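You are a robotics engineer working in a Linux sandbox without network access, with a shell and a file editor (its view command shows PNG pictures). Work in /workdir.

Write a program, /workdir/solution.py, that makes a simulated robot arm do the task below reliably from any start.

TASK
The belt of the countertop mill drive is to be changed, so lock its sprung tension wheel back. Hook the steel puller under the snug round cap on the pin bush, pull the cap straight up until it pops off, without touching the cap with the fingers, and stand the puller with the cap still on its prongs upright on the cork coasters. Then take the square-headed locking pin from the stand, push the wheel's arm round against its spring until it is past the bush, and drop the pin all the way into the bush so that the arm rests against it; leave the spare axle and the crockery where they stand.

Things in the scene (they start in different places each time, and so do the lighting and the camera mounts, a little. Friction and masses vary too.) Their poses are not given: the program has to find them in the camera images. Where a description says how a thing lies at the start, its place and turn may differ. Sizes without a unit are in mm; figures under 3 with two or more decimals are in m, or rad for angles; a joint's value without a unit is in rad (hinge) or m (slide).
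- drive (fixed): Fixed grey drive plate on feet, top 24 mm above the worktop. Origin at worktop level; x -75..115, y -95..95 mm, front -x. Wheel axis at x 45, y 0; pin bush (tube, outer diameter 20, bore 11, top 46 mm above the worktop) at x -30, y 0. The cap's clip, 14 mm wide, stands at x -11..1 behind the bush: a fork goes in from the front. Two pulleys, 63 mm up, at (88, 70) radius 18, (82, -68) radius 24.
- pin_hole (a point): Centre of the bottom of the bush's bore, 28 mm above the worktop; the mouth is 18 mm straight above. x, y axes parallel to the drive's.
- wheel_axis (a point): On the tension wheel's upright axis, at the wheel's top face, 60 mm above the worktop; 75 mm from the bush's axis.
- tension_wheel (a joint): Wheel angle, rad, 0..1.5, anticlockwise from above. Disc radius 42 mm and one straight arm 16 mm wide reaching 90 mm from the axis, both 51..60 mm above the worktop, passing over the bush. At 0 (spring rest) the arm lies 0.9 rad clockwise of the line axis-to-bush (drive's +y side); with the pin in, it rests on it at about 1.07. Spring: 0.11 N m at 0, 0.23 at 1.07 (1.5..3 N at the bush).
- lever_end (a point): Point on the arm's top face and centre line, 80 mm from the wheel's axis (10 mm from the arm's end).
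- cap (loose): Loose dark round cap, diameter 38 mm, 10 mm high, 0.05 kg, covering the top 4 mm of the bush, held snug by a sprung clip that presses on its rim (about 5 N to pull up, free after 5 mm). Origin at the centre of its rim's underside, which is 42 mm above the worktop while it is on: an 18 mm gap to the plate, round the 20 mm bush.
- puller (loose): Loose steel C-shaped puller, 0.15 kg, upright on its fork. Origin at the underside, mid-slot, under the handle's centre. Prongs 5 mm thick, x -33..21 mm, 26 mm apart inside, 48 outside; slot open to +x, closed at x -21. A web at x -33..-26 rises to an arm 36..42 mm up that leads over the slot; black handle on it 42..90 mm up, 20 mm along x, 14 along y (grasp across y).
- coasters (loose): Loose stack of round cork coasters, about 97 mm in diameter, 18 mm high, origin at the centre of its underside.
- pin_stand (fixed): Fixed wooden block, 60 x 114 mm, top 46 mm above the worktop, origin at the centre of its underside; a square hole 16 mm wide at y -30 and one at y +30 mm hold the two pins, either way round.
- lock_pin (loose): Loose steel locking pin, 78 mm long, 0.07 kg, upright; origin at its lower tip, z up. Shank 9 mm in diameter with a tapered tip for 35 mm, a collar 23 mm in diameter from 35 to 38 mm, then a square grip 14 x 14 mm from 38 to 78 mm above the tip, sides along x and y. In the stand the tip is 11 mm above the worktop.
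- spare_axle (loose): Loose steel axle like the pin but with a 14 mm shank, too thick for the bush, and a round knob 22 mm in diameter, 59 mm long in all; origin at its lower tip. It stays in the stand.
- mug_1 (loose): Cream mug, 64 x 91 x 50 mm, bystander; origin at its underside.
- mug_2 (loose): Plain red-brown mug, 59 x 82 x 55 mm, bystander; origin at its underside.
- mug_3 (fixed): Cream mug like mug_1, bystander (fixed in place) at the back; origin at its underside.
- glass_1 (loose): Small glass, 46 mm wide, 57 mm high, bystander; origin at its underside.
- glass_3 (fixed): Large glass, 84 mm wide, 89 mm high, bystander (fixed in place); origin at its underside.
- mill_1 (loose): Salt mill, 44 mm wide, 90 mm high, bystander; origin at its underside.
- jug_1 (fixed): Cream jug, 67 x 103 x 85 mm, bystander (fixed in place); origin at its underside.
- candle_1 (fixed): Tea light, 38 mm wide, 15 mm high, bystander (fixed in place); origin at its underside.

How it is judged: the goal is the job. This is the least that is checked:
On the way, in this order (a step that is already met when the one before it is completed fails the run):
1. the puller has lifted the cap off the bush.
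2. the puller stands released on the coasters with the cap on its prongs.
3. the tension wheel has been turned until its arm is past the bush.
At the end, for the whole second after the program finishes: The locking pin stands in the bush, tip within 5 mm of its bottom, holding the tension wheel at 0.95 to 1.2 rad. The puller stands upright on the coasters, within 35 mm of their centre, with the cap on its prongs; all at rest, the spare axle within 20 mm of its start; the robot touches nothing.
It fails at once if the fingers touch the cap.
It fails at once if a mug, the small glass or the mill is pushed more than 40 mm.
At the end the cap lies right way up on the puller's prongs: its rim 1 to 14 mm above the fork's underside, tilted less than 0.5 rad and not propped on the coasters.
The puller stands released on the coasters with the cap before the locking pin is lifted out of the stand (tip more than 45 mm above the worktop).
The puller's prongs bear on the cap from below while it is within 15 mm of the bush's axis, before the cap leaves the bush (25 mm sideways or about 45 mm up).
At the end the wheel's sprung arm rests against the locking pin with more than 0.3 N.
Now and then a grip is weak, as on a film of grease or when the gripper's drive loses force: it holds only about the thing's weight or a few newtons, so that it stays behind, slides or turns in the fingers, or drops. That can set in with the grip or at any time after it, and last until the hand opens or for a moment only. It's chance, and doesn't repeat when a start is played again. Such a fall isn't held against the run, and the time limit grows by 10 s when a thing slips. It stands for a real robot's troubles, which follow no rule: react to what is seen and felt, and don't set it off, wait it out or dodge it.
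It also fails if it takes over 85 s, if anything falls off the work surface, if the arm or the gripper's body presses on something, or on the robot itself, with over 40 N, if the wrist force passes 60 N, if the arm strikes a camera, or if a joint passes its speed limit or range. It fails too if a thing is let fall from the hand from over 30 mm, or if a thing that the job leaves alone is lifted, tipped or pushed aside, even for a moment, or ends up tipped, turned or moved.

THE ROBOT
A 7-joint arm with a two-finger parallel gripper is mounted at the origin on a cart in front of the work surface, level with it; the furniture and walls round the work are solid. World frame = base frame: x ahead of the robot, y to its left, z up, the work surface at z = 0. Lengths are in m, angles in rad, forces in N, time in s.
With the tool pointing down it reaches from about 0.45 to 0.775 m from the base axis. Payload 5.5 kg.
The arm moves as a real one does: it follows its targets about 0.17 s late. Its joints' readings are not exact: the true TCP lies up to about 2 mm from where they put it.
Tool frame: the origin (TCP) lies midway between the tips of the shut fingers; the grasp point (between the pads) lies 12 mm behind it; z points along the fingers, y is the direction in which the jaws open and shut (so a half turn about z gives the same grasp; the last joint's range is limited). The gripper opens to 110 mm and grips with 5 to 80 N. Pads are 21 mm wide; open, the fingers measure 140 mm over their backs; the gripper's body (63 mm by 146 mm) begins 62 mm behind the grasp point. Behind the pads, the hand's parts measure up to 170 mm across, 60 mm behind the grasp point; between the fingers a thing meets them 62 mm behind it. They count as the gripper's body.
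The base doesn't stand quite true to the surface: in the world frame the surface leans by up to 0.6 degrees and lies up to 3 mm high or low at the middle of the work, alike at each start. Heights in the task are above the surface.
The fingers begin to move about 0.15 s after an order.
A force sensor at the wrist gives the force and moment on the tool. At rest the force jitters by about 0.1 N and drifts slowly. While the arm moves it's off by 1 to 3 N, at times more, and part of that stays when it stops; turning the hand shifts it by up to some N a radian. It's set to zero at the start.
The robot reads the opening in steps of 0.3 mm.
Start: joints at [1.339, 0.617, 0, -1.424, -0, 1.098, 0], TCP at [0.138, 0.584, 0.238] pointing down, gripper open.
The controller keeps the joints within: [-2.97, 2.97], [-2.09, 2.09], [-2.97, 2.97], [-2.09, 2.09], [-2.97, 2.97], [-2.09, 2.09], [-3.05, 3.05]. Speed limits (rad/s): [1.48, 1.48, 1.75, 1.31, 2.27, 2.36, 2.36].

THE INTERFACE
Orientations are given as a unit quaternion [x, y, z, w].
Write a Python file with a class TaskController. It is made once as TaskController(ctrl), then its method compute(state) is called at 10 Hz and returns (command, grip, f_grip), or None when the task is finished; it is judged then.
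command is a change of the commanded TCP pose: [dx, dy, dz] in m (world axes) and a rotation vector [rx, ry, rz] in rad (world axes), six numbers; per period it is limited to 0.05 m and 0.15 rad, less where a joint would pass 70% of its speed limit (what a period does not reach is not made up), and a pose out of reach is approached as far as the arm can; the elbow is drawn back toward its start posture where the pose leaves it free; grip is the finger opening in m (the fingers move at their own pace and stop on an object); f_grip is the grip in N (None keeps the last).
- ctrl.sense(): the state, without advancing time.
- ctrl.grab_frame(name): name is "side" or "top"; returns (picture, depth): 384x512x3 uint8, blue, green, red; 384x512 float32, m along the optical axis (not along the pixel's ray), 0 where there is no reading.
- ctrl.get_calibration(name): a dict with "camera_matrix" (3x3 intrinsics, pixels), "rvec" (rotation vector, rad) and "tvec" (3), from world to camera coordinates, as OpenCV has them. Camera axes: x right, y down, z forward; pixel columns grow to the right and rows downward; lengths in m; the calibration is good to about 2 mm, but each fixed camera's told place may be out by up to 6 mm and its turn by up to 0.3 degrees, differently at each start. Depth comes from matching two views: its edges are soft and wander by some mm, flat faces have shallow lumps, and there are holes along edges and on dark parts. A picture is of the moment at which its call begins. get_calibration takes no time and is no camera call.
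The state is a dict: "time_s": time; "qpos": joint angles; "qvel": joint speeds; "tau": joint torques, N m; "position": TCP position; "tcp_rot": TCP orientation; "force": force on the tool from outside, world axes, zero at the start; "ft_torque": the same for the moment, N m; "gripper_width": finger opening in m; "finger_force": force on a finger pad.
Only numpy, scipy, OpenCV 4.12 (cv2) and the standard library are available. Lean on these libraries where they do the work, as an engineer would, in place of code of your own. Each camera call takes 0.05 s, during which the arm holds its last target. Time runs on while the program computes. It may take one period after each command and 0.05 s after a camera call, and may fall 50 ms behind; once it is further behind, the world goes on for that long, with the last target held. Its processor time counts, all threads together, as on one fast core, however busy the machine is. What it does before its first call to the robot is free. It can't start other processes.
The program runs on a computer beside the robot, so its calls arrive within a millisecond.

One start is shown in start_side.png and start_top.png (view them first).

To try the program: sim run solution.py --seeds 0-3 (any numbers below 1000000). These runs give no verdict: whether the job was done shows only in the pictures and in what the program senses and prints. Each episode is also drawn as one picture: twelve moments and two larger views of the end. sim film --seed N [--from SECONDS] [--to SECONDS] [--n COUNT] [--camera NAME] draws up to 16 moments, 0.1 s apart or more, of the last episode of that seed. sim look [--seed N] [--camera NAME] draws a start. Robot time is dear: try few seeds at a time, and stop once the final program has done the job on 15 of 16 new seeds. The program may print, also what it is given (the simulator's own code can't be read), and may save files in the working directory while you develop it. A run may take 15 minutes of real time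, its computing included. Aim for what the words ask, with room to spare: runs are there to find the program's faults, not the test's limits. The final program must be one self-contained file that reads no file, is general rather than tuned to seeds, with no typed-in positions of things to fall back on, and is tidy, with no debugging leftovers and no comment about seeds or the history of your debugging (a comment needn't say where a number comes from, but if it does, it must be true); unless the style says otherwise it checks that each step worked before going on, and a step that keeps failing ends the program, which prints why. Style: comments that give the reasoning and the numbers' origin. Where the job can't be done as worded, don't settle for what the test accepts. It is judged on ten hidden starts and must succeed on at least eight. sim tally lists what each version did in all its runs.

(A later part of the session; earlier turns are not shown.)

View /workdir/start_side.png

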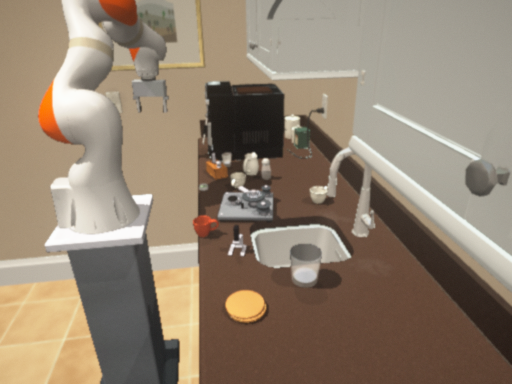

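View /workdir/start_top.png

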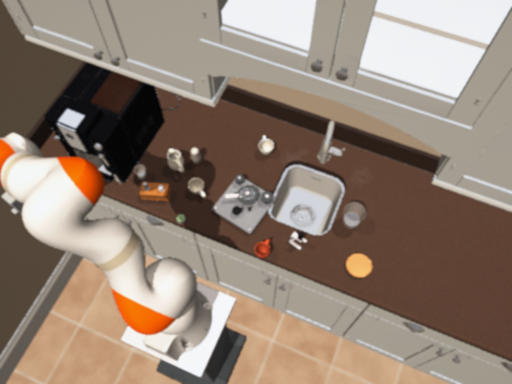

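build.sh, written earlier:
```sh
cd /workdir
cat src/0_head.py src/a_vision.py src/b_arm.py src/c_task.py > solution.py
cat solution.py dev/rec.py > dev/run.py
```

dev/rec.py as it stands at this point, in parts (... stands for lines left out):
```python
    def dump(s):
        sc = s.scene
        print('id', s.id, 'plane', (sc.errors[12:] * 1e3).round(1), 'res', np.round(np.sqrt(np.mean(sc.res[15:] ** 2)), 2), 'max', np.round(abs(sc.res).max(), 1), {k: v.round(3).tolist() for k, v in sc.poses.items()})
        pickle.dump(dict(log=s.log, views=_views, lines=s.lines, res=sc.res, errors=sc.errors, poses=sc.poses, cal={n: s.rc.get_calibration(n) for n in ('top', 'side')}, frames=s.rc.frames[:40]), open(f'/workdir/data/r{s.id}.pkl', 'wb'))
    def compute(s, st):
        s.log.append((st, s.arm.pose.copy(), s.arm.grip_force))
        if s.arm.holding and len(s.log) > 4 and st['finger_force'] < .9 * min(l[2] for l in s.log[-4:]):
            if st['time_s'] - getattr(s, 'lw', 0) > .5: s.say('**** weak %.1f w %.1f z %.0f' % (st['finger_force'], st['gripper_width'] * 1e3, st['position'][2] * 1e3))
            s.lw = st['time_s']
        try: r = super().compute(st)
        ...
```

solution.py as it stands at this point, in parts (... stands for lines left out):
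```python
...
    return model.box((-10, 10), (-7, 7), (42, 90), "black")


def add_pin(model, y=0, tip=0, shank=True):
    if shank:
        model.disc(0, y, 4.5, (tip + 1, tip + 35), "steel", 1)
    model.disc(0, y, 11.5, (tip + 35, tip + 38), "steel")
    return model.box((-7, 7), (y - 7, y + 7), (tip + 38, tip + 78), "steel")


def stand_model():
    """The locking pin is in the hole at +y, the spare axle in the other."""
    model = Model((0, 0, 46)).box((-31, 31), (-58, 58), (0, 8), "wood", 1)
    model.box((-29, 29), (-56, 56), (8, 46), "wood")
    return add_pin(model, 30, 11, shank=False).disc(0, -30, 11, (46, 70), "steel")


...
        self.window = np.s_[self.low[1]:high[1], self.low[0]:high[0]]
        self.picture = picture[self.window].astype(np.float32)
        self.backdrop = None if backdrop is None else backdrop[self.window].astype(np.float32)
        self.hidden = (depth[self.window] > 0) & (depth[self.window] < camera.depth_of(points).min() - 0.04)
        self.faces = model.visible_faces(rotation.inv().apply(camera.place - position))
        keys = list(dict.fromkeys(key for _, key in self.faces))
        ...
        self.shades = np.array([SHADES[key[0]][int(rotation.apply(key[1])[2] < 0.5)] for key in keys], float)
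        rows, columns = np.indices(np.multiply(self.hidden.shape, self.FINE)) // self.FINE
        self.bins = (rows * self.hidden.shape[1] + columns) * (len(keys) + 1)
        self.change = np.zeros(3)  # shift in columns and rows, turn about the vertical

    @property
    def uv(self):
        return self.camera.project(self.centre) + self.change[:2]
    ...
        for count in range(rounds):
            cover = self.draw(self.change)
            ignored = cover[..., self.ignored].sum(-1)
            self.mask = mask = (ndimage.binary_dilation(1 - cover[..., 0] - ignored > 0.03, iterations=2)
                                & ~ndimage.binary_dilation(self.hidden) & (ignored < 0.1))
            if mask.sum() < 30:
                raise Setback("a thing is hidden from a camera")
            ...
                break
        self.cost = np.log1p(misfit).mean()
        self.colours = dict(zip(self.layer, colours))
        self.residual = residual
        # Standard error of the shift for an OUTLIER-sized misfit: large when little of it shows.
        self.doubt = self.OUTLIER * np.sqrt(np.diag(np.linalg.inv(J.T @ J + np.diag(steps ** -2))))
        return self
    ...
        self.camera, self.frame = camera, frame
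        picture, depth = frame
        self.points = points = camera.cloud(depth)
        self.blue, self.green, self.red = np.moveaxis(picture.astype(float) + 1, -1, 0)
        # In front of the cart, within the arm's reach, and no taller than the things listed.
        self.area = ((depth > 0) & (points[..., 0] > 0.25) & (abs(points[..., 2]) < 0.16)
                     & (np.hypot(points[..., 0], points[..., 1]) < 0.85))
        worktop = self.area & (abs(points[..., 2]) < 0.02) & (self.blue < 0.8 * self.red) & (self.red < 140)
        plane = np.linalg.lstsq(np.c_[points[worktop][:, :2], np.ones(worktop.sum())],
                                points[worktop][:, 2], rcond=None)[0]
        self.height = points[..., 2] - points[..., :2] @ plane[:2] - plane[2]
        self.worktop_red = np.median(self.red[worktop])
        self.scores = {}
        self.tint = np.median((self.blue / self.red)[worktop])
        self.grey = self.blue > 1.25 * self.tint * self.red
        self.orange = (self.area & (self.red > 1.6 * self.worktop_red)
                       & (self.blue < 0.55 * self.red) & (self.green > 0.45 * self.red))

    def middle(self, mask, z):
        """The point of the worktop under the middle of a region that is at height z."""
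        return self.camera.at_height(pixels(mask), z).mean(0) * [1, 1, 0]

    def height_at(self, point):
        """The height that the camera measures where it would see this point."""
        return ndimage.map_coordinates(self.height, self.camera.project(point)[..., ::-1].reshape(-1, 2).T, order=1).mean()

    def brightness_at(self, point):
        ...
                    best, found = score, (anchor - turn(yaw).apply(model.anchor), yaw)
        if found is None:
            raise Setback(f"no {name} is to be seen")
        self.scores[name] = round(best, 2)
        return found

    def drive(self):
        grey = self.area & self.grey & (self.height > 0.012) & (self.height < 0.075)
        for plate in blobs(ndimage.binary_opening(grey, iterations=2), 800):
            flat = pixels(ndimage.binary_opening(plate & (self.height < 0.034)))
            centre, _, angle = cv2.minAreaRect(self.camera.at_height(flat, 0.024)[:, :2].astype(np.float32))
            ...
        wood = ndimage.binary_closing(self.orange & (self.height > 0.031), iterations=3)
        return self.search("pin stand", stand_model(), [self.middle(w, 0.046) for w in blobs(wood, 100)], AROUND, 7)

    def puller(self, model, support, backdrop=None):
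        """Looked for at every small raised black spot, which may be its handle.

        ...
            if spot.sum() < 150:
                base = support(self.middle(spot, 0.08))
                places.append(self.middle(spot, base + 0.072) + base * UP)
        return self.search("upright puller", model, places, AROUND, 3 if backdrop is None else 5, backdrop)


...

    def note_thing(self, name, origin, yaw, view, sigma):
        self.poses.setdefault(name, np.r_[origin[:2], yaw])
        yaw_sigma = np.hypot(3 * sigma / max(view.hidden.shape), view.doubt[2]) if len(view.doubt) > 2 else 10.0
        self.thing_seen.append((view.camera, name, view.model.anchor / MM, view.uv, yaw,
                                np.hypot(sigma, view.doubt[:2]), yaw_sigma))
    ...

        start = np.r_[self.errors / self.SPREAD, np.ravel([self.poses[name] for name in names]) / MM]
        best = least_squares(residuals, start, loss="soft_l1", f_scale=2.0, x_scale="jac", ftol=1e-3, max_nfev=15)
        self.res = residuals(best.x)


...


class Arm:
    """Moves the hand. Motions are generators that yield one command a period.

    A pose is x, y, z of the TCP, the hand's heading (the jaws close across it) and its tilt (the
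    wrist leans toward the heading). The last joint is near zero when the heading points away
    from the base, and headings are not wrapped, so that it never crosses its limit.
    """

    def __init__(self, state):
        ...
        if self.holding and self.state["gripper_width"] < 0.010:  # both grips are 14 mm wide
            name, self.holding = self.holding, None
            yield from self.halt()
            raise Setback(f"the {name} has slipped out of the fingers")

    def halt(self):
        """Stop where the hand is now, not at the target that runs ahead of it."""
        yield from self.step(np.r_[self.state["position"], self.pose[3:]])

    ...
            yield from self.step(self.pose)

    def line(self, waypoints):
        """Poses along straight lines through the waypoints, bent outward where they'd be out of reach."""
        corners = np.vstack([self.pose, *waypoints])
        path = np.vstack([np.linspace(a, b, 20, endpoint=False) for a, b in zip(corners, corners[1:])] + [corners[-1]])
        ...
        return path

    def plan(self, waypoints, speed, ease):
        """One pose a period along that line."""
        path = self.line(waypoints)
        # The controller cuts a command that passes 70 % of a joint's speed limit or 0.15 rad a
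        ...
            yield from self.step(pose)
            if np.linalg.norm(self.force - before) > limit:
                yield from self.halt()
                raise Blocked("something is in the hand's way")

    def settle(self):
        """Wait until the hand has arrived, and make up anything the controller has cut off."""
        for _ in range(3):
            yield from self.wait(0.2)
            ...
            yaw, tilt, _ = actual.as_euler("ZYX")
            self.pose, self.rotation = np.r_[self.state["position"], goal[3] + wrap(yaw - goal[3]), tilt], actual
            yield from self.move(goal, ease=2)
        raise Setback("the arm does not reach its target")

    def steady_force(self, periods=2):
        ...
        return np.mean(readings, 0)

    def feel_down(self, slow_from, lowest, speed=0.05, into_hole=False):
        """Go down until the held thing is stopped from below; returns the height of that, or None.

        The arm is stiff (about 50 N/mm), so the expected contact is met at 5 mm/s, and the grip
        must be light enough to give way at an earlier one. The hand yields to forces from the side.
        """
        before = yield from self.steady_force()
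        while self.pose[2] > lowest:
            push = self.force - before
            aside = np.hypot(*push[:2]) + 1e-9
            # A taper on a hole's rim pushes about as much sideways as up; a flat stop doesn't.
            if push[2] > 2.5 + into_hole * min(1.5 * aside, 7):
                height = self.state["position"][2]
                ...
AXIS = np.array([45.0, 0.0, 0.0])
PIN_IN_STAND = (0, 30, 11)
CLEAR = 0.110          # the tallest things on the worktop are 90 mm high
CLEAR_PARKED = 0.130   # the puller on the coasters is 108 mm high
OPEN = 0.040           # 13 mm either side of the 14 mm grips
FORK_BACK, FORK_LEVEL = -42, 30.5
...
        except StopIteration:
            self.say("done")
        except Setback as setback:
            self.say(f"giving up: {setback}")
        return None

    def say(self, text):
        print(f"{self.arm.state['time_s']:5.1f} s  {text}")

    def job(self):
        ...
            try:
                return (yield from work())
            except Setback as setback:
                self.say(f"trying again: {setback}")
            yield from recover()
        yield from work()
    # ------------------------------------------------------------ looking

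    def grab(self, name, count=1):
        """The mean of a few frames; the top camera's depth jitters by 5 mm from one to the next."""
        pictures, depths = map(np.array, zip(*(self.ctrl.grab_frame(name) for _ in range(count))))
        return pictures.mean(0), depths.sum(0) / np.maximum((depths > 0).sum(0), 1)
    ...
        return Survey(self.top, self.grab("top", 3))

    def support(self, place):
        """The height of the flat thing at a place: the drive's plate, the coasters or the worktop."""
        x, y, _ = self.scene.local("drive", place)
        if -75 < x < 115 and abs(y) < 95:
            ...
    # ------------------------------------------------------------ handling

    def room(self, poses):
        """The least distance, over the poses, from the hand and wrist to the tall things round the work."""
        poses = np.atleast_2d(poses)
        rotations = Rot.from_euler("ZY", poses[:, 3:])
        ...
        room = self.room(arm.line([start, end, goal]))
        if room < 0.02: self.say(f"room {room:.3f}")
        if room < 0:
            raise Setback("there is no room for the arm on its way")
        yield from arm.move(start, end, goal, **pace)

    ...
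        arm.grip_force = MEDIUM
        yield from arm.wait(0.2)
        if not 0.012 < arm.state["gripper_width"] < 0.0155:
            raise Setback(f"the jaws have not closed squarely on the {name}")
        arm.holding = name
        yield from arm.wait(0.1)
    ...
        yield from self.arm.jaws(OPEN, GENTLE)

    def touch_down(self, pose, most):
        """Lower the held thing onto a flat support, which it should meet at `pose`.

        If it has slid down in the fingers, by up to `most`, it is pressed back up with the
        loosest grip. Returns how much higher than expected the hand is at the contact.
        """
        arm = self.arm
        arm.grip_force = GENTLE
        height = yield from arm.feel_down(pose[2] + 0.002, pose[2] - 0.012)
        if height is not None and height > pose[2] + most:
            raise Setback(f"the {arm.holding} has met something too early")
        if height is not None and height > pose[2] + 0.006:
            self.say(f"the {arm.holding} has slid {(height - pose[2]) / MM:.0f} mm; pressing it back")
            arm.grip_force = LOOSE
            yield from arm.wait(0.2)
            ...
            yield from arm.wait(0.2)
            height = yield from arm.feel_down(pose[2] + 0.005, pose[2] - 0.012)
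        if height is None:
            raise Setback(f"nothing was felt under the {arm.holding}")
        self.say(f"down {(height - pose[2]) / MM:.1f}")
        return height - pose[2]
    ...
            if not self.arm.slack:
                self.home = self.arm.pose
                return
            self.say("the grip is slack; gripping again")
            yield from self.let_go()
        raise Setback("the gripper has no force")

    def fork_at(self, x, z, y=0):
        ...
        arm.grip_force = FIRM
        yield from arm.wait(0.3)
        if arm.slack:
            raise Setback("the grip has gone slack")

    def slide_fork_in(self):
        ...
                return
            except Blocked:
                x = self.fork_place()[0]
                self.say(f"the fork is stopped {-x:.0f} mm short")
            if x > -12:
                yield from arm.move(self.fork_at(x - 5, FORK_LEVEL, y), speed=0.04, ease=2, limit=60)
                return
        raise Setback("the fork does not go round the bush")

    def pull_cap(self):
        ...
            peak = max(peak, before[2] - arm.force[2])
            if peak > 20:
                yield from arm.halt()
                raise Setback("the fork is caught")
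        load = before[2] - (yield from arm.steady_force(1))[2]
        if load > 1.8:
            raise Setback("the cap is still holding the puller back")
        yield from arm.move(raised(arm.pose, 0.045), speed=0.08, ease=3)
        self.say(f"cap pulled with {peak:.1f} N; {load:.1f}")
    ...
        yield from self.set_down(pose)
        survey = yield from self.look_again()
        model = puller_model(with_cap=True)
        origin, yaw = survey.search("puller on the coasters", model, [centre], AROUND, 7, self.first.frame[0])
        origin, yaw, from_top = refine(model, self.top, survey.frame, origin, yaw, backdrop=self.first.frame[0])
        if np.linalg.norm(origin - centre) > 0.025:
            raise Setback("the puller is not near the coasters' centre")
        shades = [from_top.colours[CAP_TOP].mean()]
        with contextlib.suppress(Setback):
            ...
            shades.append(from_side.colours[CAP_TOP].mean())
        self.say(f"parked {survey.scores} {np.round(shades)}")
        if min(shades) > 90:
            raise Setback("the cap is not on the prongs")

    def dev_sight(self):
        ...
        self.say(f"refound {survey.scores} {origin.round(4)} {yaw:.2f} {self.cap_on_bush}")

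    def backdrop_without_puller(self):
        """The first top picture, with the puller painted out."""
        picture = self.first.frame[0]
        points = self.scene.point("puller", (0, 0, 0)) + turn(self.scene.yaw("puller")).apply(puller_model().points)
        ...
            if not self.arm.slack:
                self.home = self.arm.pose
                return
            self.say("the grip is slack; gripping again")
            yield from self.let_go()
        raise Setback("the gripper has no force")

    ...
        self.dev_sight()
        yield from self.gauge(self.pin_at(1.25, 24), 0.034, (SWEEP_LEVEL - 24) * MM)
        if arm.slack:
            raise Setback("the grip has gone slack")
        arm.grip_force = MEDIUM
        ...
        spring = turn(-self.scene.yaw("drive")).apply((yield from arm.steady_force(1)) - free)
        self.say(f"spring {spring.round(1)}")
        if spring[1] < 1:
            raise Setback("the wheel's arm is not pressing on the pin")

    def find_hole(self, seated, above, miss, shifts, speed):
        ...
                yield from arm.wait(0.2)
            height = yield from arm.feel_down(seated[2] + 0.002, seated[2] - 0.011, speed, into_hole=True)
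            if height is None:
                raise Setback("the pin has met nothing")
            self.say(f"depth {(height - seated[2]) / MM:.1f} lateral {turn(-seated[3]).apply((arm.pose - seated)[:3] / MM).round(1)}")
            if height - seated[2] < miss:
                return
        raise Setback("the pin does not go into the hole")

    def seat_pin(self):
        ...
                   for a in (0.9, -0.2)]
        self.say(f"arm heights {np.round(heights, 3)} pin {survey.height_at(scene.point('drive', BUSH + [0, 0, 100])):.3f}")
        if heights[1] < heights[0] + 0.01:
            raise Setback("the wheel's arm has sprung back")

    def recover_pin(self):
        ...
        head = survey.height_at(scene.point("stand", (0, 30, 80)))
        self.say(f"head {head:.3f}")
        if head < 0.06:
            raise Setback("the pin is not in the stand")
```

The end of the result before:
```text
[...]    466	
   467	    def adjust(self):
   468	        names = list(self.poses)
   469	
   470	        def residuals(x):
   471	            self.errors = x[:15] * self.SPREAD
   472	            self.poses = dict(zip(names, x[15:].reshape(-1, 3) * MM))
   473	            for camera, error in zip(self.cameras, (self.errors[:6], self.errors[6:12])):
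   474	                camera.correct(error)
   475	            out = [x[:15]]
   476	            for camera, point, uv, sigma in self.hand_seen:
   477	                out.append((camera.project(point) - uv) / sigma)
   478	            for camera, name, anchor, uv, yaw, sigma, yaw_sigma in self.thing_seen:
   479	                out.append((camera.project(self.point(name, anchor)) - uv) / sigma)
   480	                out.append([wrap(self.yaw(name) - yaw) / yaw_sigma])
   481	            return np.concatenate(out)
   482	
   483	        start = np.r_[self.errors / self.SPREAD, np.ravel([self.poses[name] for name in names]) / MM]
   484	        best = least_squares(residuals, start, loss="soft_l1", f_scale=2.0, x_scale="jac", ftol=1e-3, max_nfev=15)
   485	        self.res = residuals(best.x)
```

```bash
cd /workdir; cp -r src src_v5
cat > src/0_head.py <<'EOF'
"""Lock the mill drive's tension wheel back.

1. Find the drive, the pin stand, the puller and the coasters by fitting drawings of them to both
   cameras' pictures, and correct the cameras by sighting the robot's own hand.
2. Slide the puller's fork under the cap, pull the cap off and stand the puller on the coasters.
3. Take the pin, push the wheel's arm round with its shank and lower it into the bush.

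Cameras give the places; heights come from touch. Each step is checked by feel or by eye. After a
setback the held thing is put down and taken afresh, which also undoes a slide or turn in the
fingers. A step that keeps failing ends the program with the reason.

Units are m, rad, N and s, but places in a thing's own frame are in mm, as the task gives them.
"""
EOF
cat > src/b_arm.py <<'EOF'


# ---------------------------------------------------------------- motion

PERIOD = 0.1
FLIP = Rot.from_euler("y", np.pi)  # between the tool frame and hand_model's
WRIST = 0.2835                     # TCP to the wrist's centre, from the start posture
WRIST_NEAREST = 0.422              # the elbow's limit keeps the wrist 0.412 from the base axis
JOINT_SPEEDS = np.array([1.48, 1.48, 1.75, 1.31, 2.27, 2.36, 2.36])
JOINT_AXES = np.array([(0, 0, 1), (0, 1, 0), (0, 0, 1), (0, -1, 0), (0, 0, 1), (0, 1, 0), (0, 0, 1)], float)
LINKS = (0.36, 0, 0.42, 0, 0.40, 0, WRIST)  # a KUKA iiwa 14's; they reproduce the reported TCP

# Grip forces. The lighter the grip, the sooner it gives way when the held thing is stopped.
LOOSE = 5.0    # the least there is: lets a thing be pushed along the pads
GENTLE = 12.0  # for feeling one's way
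MEDIUM = 20.0  # for carrying 2 N, and for the spring's 3 N on the pin
FIRM = 50.0    # for the cap's 5 N


def jacobian(joints):
    rotation, point, axes, points = np.eye(3), np.zeros(3), [], []
    for axis, link, angle in zip(JOINT_AXES, LINKS, joints):
        axes.append(rotation @ axis)
        points.append(point)
        rotation = rotation @ cv2.Rodrigues(axis * angle)[0]
        point = point + link * rotation[:, 2]
    return np.vstack([np.cross(axes, point - np.array(points)).T, np.transpose(axes)])


def wrist_xy(pose):
    return pose[:2] + WRIST * np.sin(pose[4]) * np.array([np.cos(pose[3]), np.sin(pose[3])])


def bearing(point):
    return np.arctan2(point[1], point[0])


def raised(pose, dz):
    return pose + [0, 0, dz, 0, 0]


class Arm:
    """Moves the hand. Motions are generators that yield one command a period.

    A pose is x, y, z of the TCP, the hand's heading (the jaws close across it) and its tilt (the
    wrist leans toward the heading). The last joint is near zero when the heading points away
    from the base, and headings are not wrapped, so that it never crosses its limit.
    """

    def __init__(self, state):
        self.state = state
        self.rotation = Rot.from_quat(state["tcp_rot"]) * FLIP
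        self.pose = np.r_[state["position"], self.rotation.as_euler("ZYX")[:2]]  # as commanded
        self.opening = state["gripper_width"]
        self.grip_force = MEDIUM
        self.holding = None  # name of the thing in the fingers

    @property
    def force(self):
        return self.state["force"]

    @property
    def slack(self):
        """A sound grip presses on the pads with nearly the ordered force."""
        return self.state["finger_force"] < 0.6 * min(self.grip_force, MEDIUM)

    def step(self, pose):
        rotation = turn(*pose[3:])
        command = np.r_[pose[:3] - self.pose[:3], (rotation * self.rotation.inv()).as_rotvec()]
        self.pose, self.rotation = np.array(pose), rotation
        yield command
        if self.holding and self.state["gripper_width"] < 0.010:  # both grips are 14 mm wide
            name, self.holding = self.holding, None
            yield from self.halt()
            raise Setback(f"the {name} has slipped out of the fingers")

    def halt(self):
        """Stop where the hand is now, not at the target that runs ahead of it."""
        yield from self.step(np.r_[self.state["position"], self.pose[3:]])

    def wait(self, seconds):
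        for _ in range(round(seconds / PERIOD)):
            yield from self.step(self.pose)

    def line(self, waypoints):
        """Poses along straight lines through the waypoints, bent outward where they'd be out of reach."""
        corners = np.vstack([self.pose, *waypoints])
        legs = [np.linspace(a, b, 20, endpoint=False) for a, b in zip(corners, corners[1:])]
        path = np.vstack([*legs, corners[-1]])
        for pose in path[1:]:
            wrist = wrist_xy(pose)
            pose[:2] += wrist * max(0, WRIST_NEAREST / np.hypot(*wrist) - 1)
        return path

    def plan(self, waypoints, speed, ease):
        """One pose a period along that line."""
        path = self.line(waypoints)
        # The controller cuts a command that passes 70 % of a joint's speed limit or 0.15 rad a
        # period, and what it cuts is lost. So follow the joints along the path as it would (by
        # the pseudo-inverse), and keep to 60 %, which leaves room for its pull on the elbow.
        rotations = Rot.from_euler("ZY", path[:, 3:])
        twists = np.c_[np.diff(path[:, :3], axis=0), (rotations[1:] * rotations[:-1].inv()).as_rotvec()]
        joints, times = np.array(self.state["qpos"]), []
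        for twist in twists:
            change = np.linalg.lstsq(jacobian(joints), twist, rcond=None)[0]
            joints += change
            times.append(max(np.linalg.norm(twist[:3]) / speed, np.linalg.norm(twist[3:]) / 1.4,
                             np.max(abs(change) / JOINT_SPEEDS) / 0.6) + 1e-6)
        clock = np.r_[0, np.cumsum(times)]
        ticks = np.linspace(0, clock[-1], int(clock[-1] / PERIOD) + 2)
        path = np.stack([np.interp(ticks, clock, column) for column in path.T], 1)
        # A moving average over `ease` periods rounds the corners and softens start and stop.
        path = np.pad(path, ((ease - 1, ease - 1), (0, 0)), "edge")
        return np.lib.stride_tricks.sliding_window_view(path, ease, axis=0).mean(-1)[1:]

    def move(self, *waypoints, speed=0.4, ease=4, limit=12.0):
        """Follow the waypoints; a force that grows by `limit` means that something is in the way.

        The default is well above the sensor's error in fast motion. A force that shrinks is only
        the hand backing away from a contact.
        """
        before = self.force
        for pose in self.plan(waypoints, speed, ease):
            yield from self.step(pose)
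            if np.linalg.norm(self.force - before) > limit and np.linalg.norm(self.force) > np.linalg.norm(before):
                yield from self.halt()
                raise Blocked("something is in the hand's way")

    def settle(self):
        """Wait until the hand has arrived, and make up anything the controller has cut off."""
        for _ in range(3):
            yield from self.wait(0.2)  # the arm's lag
            for _ in range(8):
                last = self.state["position"]
                yield from self.step(self.pose)
                if np.linalg.norm(self.state["position"] - last) < 0.4 * MM:
                    break
            actual = Rot.from_quat(self.state["tcp_rot"]) * FLIP
            if (np.linalg.norm(self.state["position"] - self.pose[:3]) < 0.6 * MM
                    and (actual * self.rotation.inv()).magnitude() < 0.01):
                return
            goal = self.pose
            yaw, tilt, _ = actual.as_euler("ZYX")
            self.pose, self.rotation = np.r_[self.state["position"], goal[3] + wrap(yaw - goal[3]), tilt], actual
            yield from self.move(goal, ease=2)
        raise Setback("the arm does not reach its target")

    def steady_force(self, periods=2):
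        """The sensor's offset changes with every motion, so forces are taken against a fresh reading."""
        readings = [self.force]
        for _ in range(periods):
            yield from self.step(self.pose)
            readings.append(self.force)
        return np.mean(readings, 0)

    def feel_down(self, slow_from, lowest, speed=0.05, into_hole=False):
        """Go down until the held thing is stopped from below; returns the height of that, or None.

        The arm is stiff (about 50 N/mm), so the expected contact is met at 4 mm/s, and the grip
        must be light enough to give way at an earlier one. On the way into a hole the hand
        yields to forces from the side, so that the pin's taper can lead it in.
        """
        touch = 2.5  # N; above the sensor's error at these speeds
        before = yield from self.steady_force()
        while self.pose[2] > lowest:
            push = self.force - before
            aside = np.hypot(*push[:2]) + 1e-9
            # A taper on a hole's rim pushes about as much sideways as up; a flat stop doesn't.
            if push[2] > touch + into_hole * min(1.5 * aside, 7):
                height = self.state["position"][2]
                yield from self.halt()
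                return height
            give = into_hole * push[:2] / aside * np.clip(0.15 * (aside - 1), 0, 0.4) * MM
            drop = np.clip(self.pose[2] - slow_from, 0.004 * PERIOD, speed * PERIOD) * (0.3 if push[2] > touch else 1)
            yield from self.step(self.pose + np.r_[give, -drop, 0, 0])
        return None

    def jaws(self, opening, force):
        """Order the fingers, and wait until they have started (0.15 s) and stopped again."""
        self.opening, self.grip_force = opening, force
        yield from self.wait(0.3)
        for _ in range(10):
            last = self.state["gripper_width"]
            yield from self.step(self.pose)
            if abs(self.state["gripper_width"] - last) < 0.5 * MM:
                break
EOF
cat > src/c_task.py <<'EOF'


# ---------------------------------------------------------------- the job

# Places in the drive's frame, mm.
BUSH = np.array([-30.0, 0.0, 0.0])
AXIS = np.array([45.0, 0.0, 0.0])
PLATE = 24
HOLE_BOTTOM = 28
FORK_LEVEL = 30.5   # the 5 mm prongs midway between the plate and the cap's rim at 42
FORK_BACK = -42     # from the bush: prongs 21 long pass the cap (radius 19), and half are over the plate
FORK_AWAY = -52     # far enough back to rise past the cap even with the puller turned in the fingers
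SWEEP_LEVEL = 51.5  # the pin's tip: 5.5 above the bush, and covering nearly all of the arm's side (51..60)
SWEEP_START = 1.25  # rad before the bush; the arm rests at 0.9, so the pin's collar comes down 6 mm clear of it

PIN_IN_STAND = (0, 30, 11)  # its tip in stand_model's frame
CLEAR = 0.110               # carrying height: the tallest things on the worktop are 90 mm high
CLEAR_PARKED = 0.130        # the puller on the coasters is 108 mm high
OPEN = 0.040                # 13 mm either side of the 14 mm grips
TRIES = 4                   # about as many as fit into the time limit
CAP_TOP = ("black", (0.0, 0.0, 1.0), 1)  # that face's key in puller_model

# The jaws close across the grips, so the hand may tilt about their axis to keep the wrist away from
# the furniture. Balls round the gripper's body, the flange and the wrist (x, y, z, radius) measure that.
TILTS = np.arange(-0.4, 0.25, 0.05)
HAND_BALLS = np.array([(0, -45, 110, 38), (0, 45, 110, 38), (0, 0, 190, 55), (0, 0, 300, 75)]) * MM

# Poses of the empty hand, all over the cart or the worktop's near edge and above everything on it.
INSIDE = np.array([0.21, 0.42, 0.22, 1.1, 0])   # drawn in from the start, so as to swing round close to the base
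SHOW = np.array([0.35, -0.03, 0.14, 0.2, 0.5])  # tilted, so that the top camera sees the fingers past the wrist
ASIDE = np.array([0.08, 0.47, 0.15, 1.0, 0])    # neither the arm nor its shadow is on the work


class TaskController:
    def __init__(self, ctrl):
        self.ctrl = ctrl
        self.arm = Arm(ctrl.sense())
        self.top, self.side = Camera(ctrl.get_calibration("top")), Camera(ctrl.get_calibration("side"))
        self.scene = Scene((self.top, self.side))
        self.first = None       # survey of the untouched scene
        self.first_side = None  # the side camera's picture of it
        self.tall = None        # points on the furniture and other tall things
        self.offset = None      # from the TCP to the held thing's origin, along the hand's heading, across it, up
        self.tilt = 0.0         # of the hand in that grasp
        self.home = None        # pose at which the held thing can be put down
        self.puller = None      # origin and heading, once it has left the place that the scene knows
        self.cap_on_bush = True
        self.quarter = None     # quarter turns from the stand's heading to the last grasp of the pin
        self.follow = 0.0       # share of the wheel's turn that the hand makes with it
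        self.program = self.job()

    def compute(self, state):
        self.arm.state = state
        try:
            return next(self.program), self.arm.opening, self.arm.grip_force
        except StopIteration:
            self.say("done")
        except Setback as setback:
            self.say(f"giving up: {setback}")
        return None

    def say(self, text):
        print(f"{self.arm.state['time_s']:5.1f} s  {text}")

    def job(self):
        self.look_around()
        yield from self.calibrate()
        yield from self.persist(self.remove_cap, self.recover_puller)
        self.say("the puller stands on the coasters with the cap")
        yield from self.persist(self.lock_wheel, self.recover_pin)
        self.say("the pin is at the bottom of the bush and holds the wheel")

    def persist(self, work, recover):
        for attempt in range(TRIES):
            try:
                if attempt:
                    yield from recover()
                return (yield from work())
            except Setback as setback:
                if attempt == TRIES - 1:
                    raise
                self.say(f"trying again: {setback}")

    # ------------------------------------------------------------ looking

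    def grab(self, name, count=1):
        """The mean of a few frames; the top camera's depth jitters by 5 mm from one to the next."""
        pictures, depths = map(np.array, zip(*(self.ctrl.grab_frame(name) for _ in range(count))))
        return pictures.mean(0), depths.sum(0) / np.maximum((depths > 0).sum(0), 1)

    def look_around(self):
        scene = self.scene
        top, side = self.grab("top", 3), self.grab("side")
        self.first_side = side[0]
        self.first = survey = Survey(self.top, top)
        # The last figure is how far a fit is trusted, px: the plate's long, sharp outline the most,
        # the coasters, which are not stacked quite true, the least.
        things = (("drive", drive_model(), survey.drive(), 0.08),
                  ("stand", stand_model(), survey.stand(), 0.15),
                  ("puller", puller_model(), survey.puller(lambda place: 0.0), 0.2),
                  ("coasters", coasters_model(), survey.coasters(), 0.4))
        for name, model, (origin, yaw), sigma in things:
            turns = (0, np.pi) if name == "stand" else (0,)  # the better fit tells the pin from the axle
            fits = [refine(model, self.top, top, origin, yaw + t, name != "coasters") for t in turns]
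            scene.note_thing(name, *min(fits, key=lambda fit: fit[2].cost), sigma)
        for name, model, _, sigma in things:
            with contextlib.suppress(Setback):  # a thing hidden from the side is placed from the top alone
                fit = refine(model, self.side, side, scene.point(name, (0, 0, 0)), scene.yaw(name),
                             name != "coasters", reach=6 if name == "drive" else 3)
                scene.note_thing(name, *fit, 1.5 * sigma)
            if name == "drive":  # brings the cameras into line before the small things are looked for
                scene.adjust()
        scene.adjust()
        # Tall things beyond the cart; depth is smeared across steps, so those pixels are left out.
        points = self.side.cloud(side[1])
        smooth = ndimage.maximum_filter(side[1], 3) - ndimage.minimum_filter(side[1], 3) < 0.04
        tall = points[smooth & (side[1] > 0) & (points[..., 0] > 0.33) & (points[..., 2] > 0.08)]
        self.tall = cKDTree(np.vstack([tall[::2], scene.point("coasters", (0, 0, 108))]))  # and the parked puller

    def snapshot(self, name):
        """A frame, and the hand's position, rotation and opening at that moment."""
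        state = self.ctrl.sense()
        return self.grab(name), state["position"], Rot.from_quat(state["tcp_rot"]) * FLIP, state["gripper_width"]

    def sight_hand(self):
        frame, position, rotation, opening = self.snapshot("side")
        with contextlib.suppress(Setback):  # one sighting among several may be hidden
            view = View(hand_model(opening), self.side, frame, position, rotation, self.first_side)
            self.scene.note_hand(view.fit(turning=False), 0.2)

    def calibrate(self):
        """Show the hand to the side camera on the way to the work, then the fingers to the top camera."""
        arm = self.arm
        arm.opening = 0.10
        next_sighting = 0.25  # y; from here on the hand is well in view
        for pose in arm.plan([INSIDE, SHOW], 0.4, 4):
            yield from arm.step(pose)
            if arm.state["position"][1] < next_sighting:
                next_sighting -= 0.12
                self.sight_hand()
        yield from arm.wait(0.3)
        self.sight_hand()
        self.scene.adjust()
        # Only the fingers move between these two pictures, so each is the other's backdrop.
        wide = self.snapshot("top")
        yield from arm.jaws(OPEN, GENTLE)
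        narrow = self.snapshot("top")
        for (frame, position, rotation, opening), other in ((wide, narrow), (narrow, wide)):
            view = View(hand_model(opening, fingers_only=True), self.top, frame, position, rotation, other[0][0])
            self.scene.note_hand(view.fit(turning=False), 0.1)
        self.scene.adjust()

    def look_again(self):
        """Take the empty hand up, in toward the base (away from the furniture) and aside, and look."""
        arm = self.arm
        if np.linalg.norm(arm.pose - ASIDE) > 0.01:
            up = np.r_[arm.pose[:2], max(arm.pose[2], ASIDE[2]), arm.pose[3:]]
            angle = bearing(up) + 0.2
            near = up + 0.2 * (ASIDE - up)
            near[:2] = 0.44 * np.cos(angle), 0.44 * np.sin(angle)
            yield from arm.move(up, near, ASIDE)
        yield from arm.wait(0.2)
        return Survey(self.top, self.grab("top", 3))

    def support(self, place):
        """The height of the flat thing at a place: the drive's plate, the coasters or the worktop."""
        x, y, _ = self.scene.local("drive", place)
        if -75 < x < 115 and abs(y) < 95:
            return self.scene.floor(place) + PLATE * MM
        if np.hypot(*self.scene.local("coasters", place)[:2]) < 48:
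            return self.scene.floor(place) + 0.018
        return self.scene.floor(place)

    # ------------------------------------------------------------ handling

    def room(self, poses):
        """The least distance, over the poses, from the hand and wrist to the tall things round the work."""
        poses = np.atleast_2d(poses)
        rotations = Rot.from_euler("ZY", poses[:, 3:])
        return min(self.tall.query(poses[:, :3] + rotations.apply(ball[:3]), distance_upper_bound=0.15)[0].min()
                   - ball[3] for ball in HAND_BALLS)

    def comfort(self, *poses):
        """A score for ways to hold the hand: reach is a must, room counts up to 25 mm, tilt a little."""
        too_near = max(WRIST_NEAREST + 0.002 - np.hypot(*wrist_xy(pose)) for pose in poses)
        return min(self.room(poses), 0.025) - 10 * max(too_near, 0) - 0.02 * abs(poses[0][4])

    def plan_grasp(self, point, tilt):
        """The grasp point, 12 mm behind the TCP, is to be at this point (mm) of the thing."""
        self.offset = turn(0, tilt).apply(0.012 * UP) - np.multiply(point, MM)
        self.tilt = tilt

    def pose_for(self, origin, yaw):
        """The hand's pose that has the thing's origin here."""
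        return np.r_[origin - turn(yaw).apply(self.offset), yaw, self.tilt]

    def held_place(self):
        """Where the held thing's origin should be now, in the drive's frame."""
        pose = self.arm.pose
        return self.scene.local("drive", pose[:3] + turn(pose[3]).apply(self.offset))

    def travel(self, goal, height, **pace):
        """Up to at least `height`, across, and down to the goal."""
        arm = self.arm
        start, end = arm.pose.copy(), goal.copy()
        start[2], end[2] = max(height, start[2]), max(height, end[2])
        if self.room(arm.line([start, end, goal])) < 0:
            raise Setback("there is no room for the arm on its way")
        yield from arm.move(start, end, goal, **pace)

    def carry(self, goal, height, speed=0.35):
        """The same with a thing in the hand; `height` is that of its underside."""
        self.arm.grip_force = MEDIUM
        yield from self.travel(goal, height - self.offset[2], speed=speed, ease=6)

    def grasp(self, name, aim):
        """`aim` gives the grasp pose, which a last sighting of the hand above the thing improves."""
        arm = self.arm
        arm.opening = OPEN
        yield from self.travel(raised(aim(), 0.06), CLEAR_PARKED + 0.01)
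        yield from arm.settle()
        self.sight_hand()
        self.scene.adjust()
        yield from arm.move(raised(aim(), 0.055), ease=1)
        yield from arm.move(aim(), speed=0.1, ease=3, limit=6)
        yield from arm.settle()
        for _ in range(TRIES):
            yield from arm.jaws(0, GENTLE)  # gently, while the jaws square the thing up
            arm.grip_force = MEDIUM
            yield from arm.wait(0.2)
            if not 0.012 < arm.state["gripper_width"] < 0.0155:  # 14 mm; the axle's knob would give 22
                raise Setback(f"the jaws have not closed squarely on the {name}")
            yield from arm.wait(0.1)
            if not arm.slack:
                arm.holding, self.home = name, arm.pose
                return
            self.say("the grip is slack; gripping again")
            yield from self.let_go()
        raise Setback("the gripper has no force")

    def let_go(self):
        self.arm.holding = None
        yield from self.arm.jaws(OPEN, GENTLE)

    def touch_down(self, pose, most):
        """Lower the held thing onto a flat support, which it should meet at `pose`.

        If it has slid down in the fingers, by up to `most`, it is pressed back up with the
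        loosest grip. Returns how much higher than expected the hand is at the contact.
        """
        arm = self.arm
        lowest = pose[2] - 0.016  # it may also have been pushed up in the fingers
        arm.grip_force = GENTLE
        height = yield from arm.feel_down(pose[2] + 0.002, lowest)
        if height is not None and height > pose[2] + most:
            raise Setback(f"the {arm.holding} has met something too early")
        if height is not None and height > pose[2] + 0.006:  # more than the heights' errors explain
            self.say(f"the {arm.holding} has slid {(height - pose[2]) / MM:.0f} mm; pressing it back")
            arm.grip_force = LOOSE
            yield from arm.wait(0.2)
            yield from arm.move(raised(pose, 0.003), speed=0.02, ease=2, limit=30)
            yield from arm.wait(0.2)
            arm.grip_force = GENTLE
            yield from arm.wait(0.2)
            yield from arm.move(raised(pose, 0.005), ease=1)
            yield from arm.wait(0.2)
            height = yield from arm.feel_down(pose[2] + 0.005, lowest)
        if height is None:
            raise Setback(f"nothing was felt under the {arm.holding}")
        return height - pose[2]

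    def gauge(self, pose, most, level):
        """Touch the drive's plate, correct the held thing's height by that, and lift it to `level` (mm)."""
        self.offset[2] -= yield from self.touch_down(pose, most)
        yield from self.arm.move(raised(self.arm.pose, (level - PLATE) * MM), speed=0.08, ease=2)
        yield from self.arm.wait(0.2)

    def set_down(self, pose):
        """Let go only once the support is felt."""
        yield from self.arm.settle()
        yield from self.touch_down(pose, 0.05)
        yield from self.let_go()

    # ------------------------------------------------------------ the cap

    def remove_cap(self):
        yield from self.take_puller()
        if self.cap_on_bush:
            yield from self.hook_cap()
            yield from self.pull_cap()
        yield from self.park_puller()

    def take_puller(self):
        # Low on the handle, which leaves room for a slide but keeps the fingertips 34 mm above the
        # cap, and a little toward the web, where the weight is.
        point = (-4, 0, 61)

        def aim():
            origin, yaw = self.puller or (self.scene.point("puller", (0, 0, 0)), self.scene.yaw("puller"))
            return self.pose_for(origin, bearing(origin) + wrap(yaw - bearing(origin)))

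        def score(tilt):
            self.plan_grasp(point, tilt)
            return self.comfort(aim(), raised(aim(), CLEAR), self.fork_at(FORK_AWAY, PLATE), self.fork_at(0, 110))

        self.plan_grasp(point, max(TILTS, key=score))
        yield from self.grasp("puller", aim)

    def fork_at(self, x, z, y=0):
        """The pose that has the puller's origin here, in mm from the foot of the bush's axis."""
        return self.pose_for(self.scene.point("drive", BUSH + [x, y, z]), self.scene.yaw("drive"))

    def hook_cap(self):
        arm = self.arm
        x, y, _ = self.held_place() - BUSH
        if np.hypot(x, y) < 30:  # taken up again where it stood round the bush
            arm.grip_force = GENTLE
            yield from arm.move(raised(arm.pose, 0.005), self.fork_at(min(x, 0), FORK_LEVEL),
                                speed=0.03, ease=2, limit=6)
            yield from arm.wait(0.2)
        else:
            yield from self.carry(self.fork_at(FORK_BACK, 90), CLEAR)
            yield from arm.settle()
            # The cap's top is 28 mm above the plate: a contact near that height is not a slide.
            yield from self.gauge(self.fork_at(FORK_BACK, PLATE), 0.022, FORK_LEVEL)
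        yield from self.slide_fork_in()
        arm.grip_force = FIRM
        yield from arm.wait(0.3)
        if arm.slack:
            raise Setback("the grip has gone slack")

    def slide_fork_in(self):
        """The slot has 3 mm of play either side of the bush; if a prong butts on it, try beside."""
        arm = self.arm
        for y in (0, 4, -4):
            if y:
                x, last_y, _ = self.held_place() - BUSH
                yield from arm.move(self.fork_at(x - 8, FORK_LEVEL, last_y), self.fork_at(x - 8, FORK_LEVEL, y),
                                    speed=0.04, ease=1)
                yield from arm.wait(0.3)
            with contextlib.suppress(Blocked):
                yield from arm.move(self.fork_at(0, FORK_LEVEL, y), speed=0.035, ease=2, limit=4)
                return
            x = (self.held_place() - BUSH)[0]
            self.say(f"the fork is stopped {-x:.0f} mm short")
            if x > -12:  # the prongs' tips are past the bush's middle, so it is the slot's end that touches
                yield from arm.move(self.fork_at(x - 5, FORK_LEVEL, y), speed=0.04, ease=2)
                return
        raise Setback("the fork does not go round the bush")

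    def pull_cap(self):
        """Rise slowly by 18 mm: 6.5 to the cap's rim, 5 until it is free, and some to spare."""
        arm = self.arm
        before = yield from arm.steady_force()
        peak = 0
        for pose in arm.plan([raised(arm.pose, 0.018)], 0.012, 1):
            yield from arm.step(pose)
            peak = max(peak, before[2] - arm.force[2])
            if peak > 20:  # four times what the clip should take
                yield from arm.halt()
                raise Setback("the fork is caught")
        if before[2] - (yield from arm.steady_force(1))[2] > 1.8:  # the free cap weighs 0.5 N
            raise Setback("the cap is still holding the puller back")
        self.say(f"the cap took {peak:.1f} N to pull")
        yield from arm.move(raised(arm.pose, 0.045), speed=0.08, ease=3)

    def park_puller(self):
        arm = self.arm
        centre = self.scene.point("coasters", (0, 0, 18))
        # The fork's middle is 5 mm behind its origin. Of the headings with room, take the nearest.
        options = [self.pose_for(centre + turn(yaw).apply([0.005, 0, 0]), yaw) for yaw in np.arange(-1.6, 1.7, 0.2)]
        self.home = max(options, key=lambda pose: self.comfort(raised(pose, 0.03), raised(pose, CLEAR))
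                        - 0.003 * abs(pose[3] - arm.pose[3]))
        yield from self.carry(raised(self.home, 0.05), CLEAR, speed=0.25)  # slowly: the cap only lies on the prongs
        yield from self.set_down(self.home)
        survey = yield from self.look_again()
        model, backdrop = puller_model(with_cap=True), self.first.frame[0]
        origin, yaw = survey.search("puller on the coasters", model, [centre], AROUND, 7, backdrop)
        origin, yaw, from_top = refine(model, self.top, survey.frame, origin, yaw, backdrop=backdrop)
        if np.linalg.norm(origin - centre) > 0.025:  # 35 mm are allowed
            raise Setback("the puller is not near the coasters' centre")
        # The handle may hide most of the cap from one camera. Its top is dark; prongs and cork are bright.
        views = [from_top]
        with contextlib.suppress(Setback):
            views.append(View(model, self.side, self.grab("side"), origin, turn(yaw), self.first_side).fit())
        if min(view.colours[CAP_TOP].mean() for view in views) > 90:
            raise Setback("the cap is not on the prongs")

    def recover_puller(self):
        """Put the puller down if it is still held, and find it and the cap again."""
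        arm = self.arm
        if arm.holding:
            x, y, z = self.held_place() - BUSH
            low = z < 55  # the prongs may be under the cap
            if low and np.hypot(x, y) < 12:  # leave it standing round the bush
                yield from self.set_down(self.fork_at(x, PLATE, y))
            else:
                if low and np.hypot(x, y) < -FORK_AWAY:
                    yield from arm.move(self.fork_at(FORK_AWAY, z + 2, y), speed=0.05)
                yield from self.carry(raised(self.home, 0.045), CLEAR, speed=0.25)
                yield from self.set_down(self.home)
        else:
            yield from self.let_go()
        survey = yield from self.look_again()
        backdrop = self.backdrop_without_puller()
        origin, yaw = survey.puller(self.support, backdrop)
        self.puller = refine(puller_model(), self.top, survey.frame, origin, yaw, backdrop=backdrop)[:2]
        # The bare bush is brighter than the cap. A puller that stands round it hides it, and pulling again is harmless.
        cap = self.scene.point("drive", BUSH + [0, 0, 52])
        self.cap_on_bush = (np.hypot(*(origin - cap)[:2]) < 0.035
                            or survey.brightness_at(cap) < self.first.brightness_at(cap) + 15)

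    def backdrop_without_puller(self):
        """The first top picture, with the puller painted out."""
        picture = self.first.frame[0].astype(np.uint8)
        points = self.scene.point("puller", (0, 0, 0)) + turn(self.scene.yaw("puller")).apply(puller_model().points)
        outline = cv2.convexHull(np.round(self.top.project(points)).astype(np.int32))
        mask = cv2.dilate(cv2.fillConvexPoly(np.zeros(picture.shape[:2], np.uint8), outline, 1), np.ones((5, 5)))
        return cv2.inpaint(picture, mask, 3, cv2.INPAINT_TELEA).astype(float)

    # ------------------------------------------------------------ the pin

    def lock_wheel(self):
        yield from self.take_pin()
        yield from self.push_arm()
        yield from self.seat_pin()

    def take_pin(self):
        scene = self.scene
        point = (0, 0, 57)  # the fingertips 7 mm above the collar

        def aim(quarter):
            return self.pose_for(scene.point("stand", PIN_IN_STAND), wrap(scene.yaw("stand") + quarter * np.pi / 2))

        def score(choice):
            tilt, self.follow, quarter = choice
            self.plan_grasp(point, tilt)
            # A second grasp across the first one straightens a pin that leans in its wide hole.
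            across = self.quarter is not None and (quarter - self.quarter) % 2
            return (self.comfort(aim(quarter), raised(aim(quarter), CLEAR_PARKED), self.pin_at(SWEEP_START, 130),
                                 self.pin_at(0, HOLE_BOTTOM), self.pin_at(0, 110))
                    + 0.003 * self.follow - 0.001 * abs(aim(quarter)[3]) + 0.004 * across)

        tilt, self.follow, self.quarter = max(itertools.product(TILTS, (0.6, 0), range(4)), key=score)
        self.plan_grasp(point, tilt)
        yield from self.grasp("pin", lambda: aim(self.quarter))

    def on_arm(self, angle, radius, z):
        """A point (mm) of the line that leaves the wheel's axis this angle before the bush."""
        return self.scene.point("drive", AXIS + [-radius * np.cos(angle), radius * np.sin(angle), z])

    def pin_at(self, angle, z):
        """The pose that has the pin's tip on the bush's circle round the wheel.

        The hand turns with the wheel where there is room, and at the bush it has the drive's
        heading: the spring then presses the pin flat into a pad instead of turning it between them.
        """
        return self.pose_for(self.on_arm(angle, 75, z), self.scene.yaw("drive") - self.follow * angle)

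    def push_arm(self):
        """Lower the pin behind the wheel's arm and carry it round to the bush, the arm ahead of it."""
        arm = self.arm
        yield from self.carry(self.pin_at(SWEEP_START, 90), CLEAR_PARKED)
        yield from arm.settle()
        # The arm's top is 36 mm above the plate: a contact at that height is not a slide.
        yield from self.gauge(self.pin_at(SWEEP_START, PLATE), 0.034, SWEEP_LEVEL)
        if arm.slack:
            raise Setback("the grip has gone slack")
        arm.grip_force = MEDIUM
        free = yield from arm.steady_force(1)
        # Going 3 mm too far and back leaves the arm's friction on the spring's side of the pin.
        arc = [self.pin_at(angle, SWEEP_LEVEL) for angle in np.linspace(SWEEP_START - 0.05, -0.04, 12)]
        yield from arm.move(*arc, self.pin_at(0, SWEEP_LEVEL), speed=0.06, ease=3, limit=7)
        yield from arm.wait(0.3)
        spring = turn(-self.scene.yaw("drive")).apply((yield from arm.steady_force(1)) - free)[1]
        if spring < 1:  # it should be about 3 N
            raise Setback("the wheel's arm is not pressing on the pin")
        self.say(f"the wheel's arm is past the bush and presses with {spring:.1f} N")

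    def find_hole(self, seated, above, miss, shifts, speed):
        """Lower the pin from `above` toward `seated`, at each of the shifts (mm) in turn, until it
        stops less than `miss` short."""
        arm = self.arm
        for shift in shifts:
            if np.any(shift):
                start = seated + np.r_[turn(seated[3]).apply([*shift, 0]) * MM, 0, 0]
                start[2] = max(seated[2] + above, arm.pose[2] + 0.004)
                yield from arm.move(np.r_[arm.pose[:2], start[2:]], start, speed=0.03, ease=1)
                yield from arm.wait(0.2)
            # If it sticks and slides up in the fingers, they push it home by its collar, 7 mm lower.
            height = yield from arm.feel_down(seated[2] + 0.002, seated[2] - 0.011, speed, into_hole=True)
            if height is None:
                raise Setback("the pin has met nothing")
            if height - seated[2] < miss:
                return
            self.say(f"the pin is stopped {(height - seated[2]) / MM:.0f} mm short")
        raise Setback("the pin does not go into the hole")

    def seat_pin(self):
        # The taper finds the bore from about 3 mm off, so the tries are 4 mm apart. The bore is 18 deep:
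        # a stop in its lower half is the bottom.
        shifts = [(0, 0), (4, 0), (-4, 0), (2, -3.5), (-2, -3.5), (2, 3.5), (-2, 3.5)]
        yield from self.find_hole(self.pin_at(0, HOLE_BOTTOM), 0.023, 0.009, shifts, 0.009)
        yield from self.let_go()
        survey = yield from self.look_again()

        def rise(angle):
            points = np.array([self.on_arm(angle, radius, 60) for radius in (60, 70, 80)])
            return survey.height_at(points) - self.first.height_at(points)

        # The arm stands 36 mm above the plate. It should have left its rest and be 0.17 rad past the bush.
        if rise(-0.2) - rise(0.9) < 0.02:
            raise Setback("the wheel's arm has sprung back")

    def recover_pin(self):
        """Ease the wheel back and return the pin to the stand if it is still held; check that it is there."""
        arm = self.arm
        if arm.holding:
            x, y, z = self.held_place() - AXIS
            if abs(np.hypot(x, y) - 75) < 10 and z < 62:  # on its circle, and low enough to be holding the arm
                yield from arm.move(raised(arm.pose, max(0, SWEEP_LEVEL - z) * MM), speed=0.04, limit=30)
                angles = np.linspace(np.arctan2(y, -x), SWEEP_START, 10)
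                yield from arm.move(*[self.pin_at(angle, SWEEP_LEVEL) for angle in angles], speed=0.08)
            yield from self.carry(raised(self.home, 0.07), CLEAR_PARKED, speed=0.25)
            arm.grip_force = GENTLE
            yield from arm.settle()
            # The stand's hole is 35 mm deep. The pin can only have turned in the fingers along the heading.
            yield from self.find_hole(self.home, 0.04, 0.031, [(0, 0), (9, 0), (-9, 0), (18, 0), (-18, 0)], 0.03)
        yield from self.let_go()
        survey = yield from self.look_again()
        head = self.scene.point("stand", np.add(PIN_IN_STAND, (0, 0, 69)))
        if survey.height_at(head) < self.first.height_at(head) - 0.014:  # the head stands 43 mm above the block
            raise Setback("the pin is not in the stand")
EOF
python3 - <<'EOF'
p='src/a_vision.py'; s=open(p).read()
s=s.replace("        self.residual = residual\n","").replace("self.mask = mask = (ndimage.binary_dilation(1 - cover[..., 0] - ignored > 0.03, iterations=2)\n                                & ~","mask = (ndimage.binary_dilation(1 - cover[..., 0] - ignored > 0.03, iterations=2)\n                    & ~")
s=s.replace("        self.scores = {}\n","").replace("        self.scores[name] = round(best, 2)\n","")
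s=s.replace("        self.res = residuals(best.x)","        residuals(best.x)  # leaves the best values in place")
s=s.replace("def puller(self, model, support, backdrop=None)","def puller(self, support, backdrop=None)").replace('self.search("upright puller", model, places','self.search("upright puller", puller_model(), places')
s=s.replace('''def add_pin(model, y=0, tip=0, shank=True):
    if shank:
        model.disc(0, y, 4.5, (tip + 1, tip + 35), "steel", 1)
    model.disc(0, y, 11.5, (tip + 35, tip + 38), "steel")
    return model.box((-7, 7), (y - 7, y + 7), (tip + 38, tip + 78), "steel")


''','')
s=s.replace('''    return add_pin(model, 30, 11, shank=False).disc(0, -30, 11, (46, 70), "steel")''','''    model.disc(0, 30, 11.5, (46, 49), "steel").box((-7, 7), (23, 37), (49, 89), "steel")
    return model.disc(0, -30, 11, (46, 70), "steel")''')
s=s.replace('''        self.change = np.zeros(3)  # shift in columns and rows, turn about the vertical
''','''        self.change = np.zeros(3)  # shift in columns and rows, turn about the vertical
        self.cost = self.colours = self.doubt = None  # results of `fit`
''')
s=s.replace('''        self.hidden = (depth''','''        # Pixels where something else stands well in front of the thing.
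        self.hidden = (depth''')
s=s.replace('''        self.blue, self.green, self.red = np.moveaxis''','''        blue, green, red = np.moveaxis''')
s=s.replace('''(self.blue < 0.8 * self.red) & (self.red < 140)''','''(blue < 0.8 * red) & (red < 140)  # dark brown''')
s=s.replace('''        self.worktop_red = np.median(self.red[worktop])
        self.tint = np.median((self.blue / self.red)[worktop])
        self.grey = self.blue > 1.25 * self.tint * self.red
        self.orange = (self.area & (self.red > 1.6 * self.worktop_red)
                       & (self.blue < 0.55 * self.red) & (self.green > 0.45 * self.red))
''','''        # The lighting varies, so colours are judged against the worktop's. Wood and cork are orange.
        self.worktop_red = np.median(red[worktop])
        self.grey = blue > 1.25 * np.median((blue / red)[worktop]) * red
        self.orange = self.area & (red > 1.6 * self.worktop_red) & (blue < 0.55 * red) & (green > 0.45 * red)
''')
s=s.replace('''    def height_at(self, point):
        """The height that the camera measures where it would see this point."""
        return ndimage.map_coordinates(self.height, self.camera.project(point)[..., ::-1].reshape(-1, 2).T, order=1).mean()''','''    def height_at(self, points):
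        """The mean height that the camera measures where it would see these points."""
        columns, rows = self.camera.project(np.atleast_2d(points)).T
        return ndimage.map_coordinates(self.height, [rows, columns], order=1).mean()''')
s=s.replace('''    def drive(self):
''','''    def drive(self):
        """The largest raised grey region."""
''')
s=s.replace('''        yaw_sigma = np.hypot''','''        # A fit without a turn (the round coasters) says nothing about the heading.
        yaw_sigma = np.hypot''')
open(p,'w').write(s)
EOF
cat > dev/rec.py <<'EOF'


import pickle, os, time
_ha = Survey.height_at
_hs = []
def _hal(self, p):
    r = _ha(self, p); _hs.append(round(float(r) * 1e3)); return r
Survey.height_at = _hal
_Base = TaskController
class _Ctrl:
    def __init__(s, c): s.c = c; s.frames = []
    def __getattr__(s, n): return getattr(s.c, n)
    def grab_frame(s, n):
        st = s.c.sense(); f = s.c.grab_frame(n); s.frames.append((n, st, f[0], f[1].astype(np.float32))); return f
class TaskController(_Base):
    def __init__(s, ctrl):
        s.log = []; s.rc = _Ctrl(ctrl); s.lines = []; super().__init__(s.rc)
        s.id = '%05d' % int(abs(ctrl.get_calibration('top')['tvec'][0]) * 1e5)
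    def say(s, t): s.lines.append((s.arm.state['time_s'], t)); super().say(t)
    def touch_down(s, pose, most):
        r = yield from super().touch_down(pose, most); s.say('down %.1f' % (r * 1e3)); return r
    def find_hole(s, seated, *a):
        yield from super().find_hole(seated, *a); s.say('in hole %s' % turn(-seated[3]).apply((s.arm.pose - seated)[:3] / MM).round(1))
    def grasp(s, n, aim):
        yield from super().grasp(n, aim); s.say('grasped %s tilt %.2f at %s' % (n, s.tilt, s.arm.pose.round(3)))
    def recover_puller(s):
        yield from super().recover_puller(); s.say('refound %s %.2f cap_on %s' % (s.puller[0].round(3), s.puller[1], s.cap_on_bush))
    def dump(s):
        sc = s.scene
        print('id', s.id, 'heights', _hs, 'peakF %.0f' % max(np.linalg.norm(l[0]['force']) for l in s.log), {k: v.round(3).tolist() for k, v in sc.poses.items()}); _hs.clear()
        pickle.dump(dict(log=s.log, lines=s.lines, errors=sc.errors, poses=sc.poses, cal={n: s.rc.get_calibration(n) for n in ('top', 'side')}, frames=s.rc.frames[:40]), open(f'/workdir/data/r{s.id}.pkl', 'wb'))
    def compute(s, st):
        s.log.append((st, s.arm.pose.copy(), s.arm.grip_force))
        if s.arm.holding and len(s.log) > 4 and st['finger_force'] < .9 * min(l[2] for l in s.log[-4:]):
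            if st['time_s'] - getattr(s, 'lw', 0) > .5: s.say('**** weak %.1f w %.1f z %.0f' % (st['finger_force'], st['gripper_width'] * 1e3, st['position'][2] * 1e3))
            s.lw = st['time_s']
        try: r = super().compute(st)
        except Exception:
            s.dump(); raise
        if r is None: s.dump()
        return r
EOF
sh dev/build.sh; awk 'length>120{print FILENAME": "FNR}' solution.py; python3 -m pyflakes solution.py; df -h /workdir | tail -1
sim run dev/run.py --seeds 20 | cut -c1-260 | grep -v -e printed -e drawn
```

```text
/dev/vda        252G  3.4G   78G   5% /
seed 20: ran (49.11 s, 0.56 s of it while the program computed)
  peaks (forces smoothed over 0.04 s; joint_speed as a share of its limit): {'wrist_N': 19.41, 'joint_speed': 0.58}
      9.1 s  grasped puller tilt 0.15 at [ 0.391 -0.303  0.051 -2.823  0.15 ]
     14.4 s  down 1.1
     18.4 s  the cap took 6.0 N to pull
     24.3 s  down -1.3
     28.5 s  the puller stands on the coasters with the cap
     32.5 s  grasped pin tilt -0.00 at [ 0.402  0.371  0.058  1.406 -0.   ]
     38.1 s  down -1.7
     41.2 s  the wheel's arm is past the bush and presses with 3.6 N
     44.8 s  in hole [-0.1  0.2 -0.9]
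     47.6 s  the pin is at the bottom of the bush and holds the wheel
     47.6 s  done
    id 27878 heights [56, 45, 23, 46] peakF 21 {'drive': [0.479, -0.016, 0.014], 'stand': [0.397, 0.342, -0.165], 'puller': [0.385, -0.305, -2.823], 'coasters': [0.423, -0.431, 0.0]}
1 run
```

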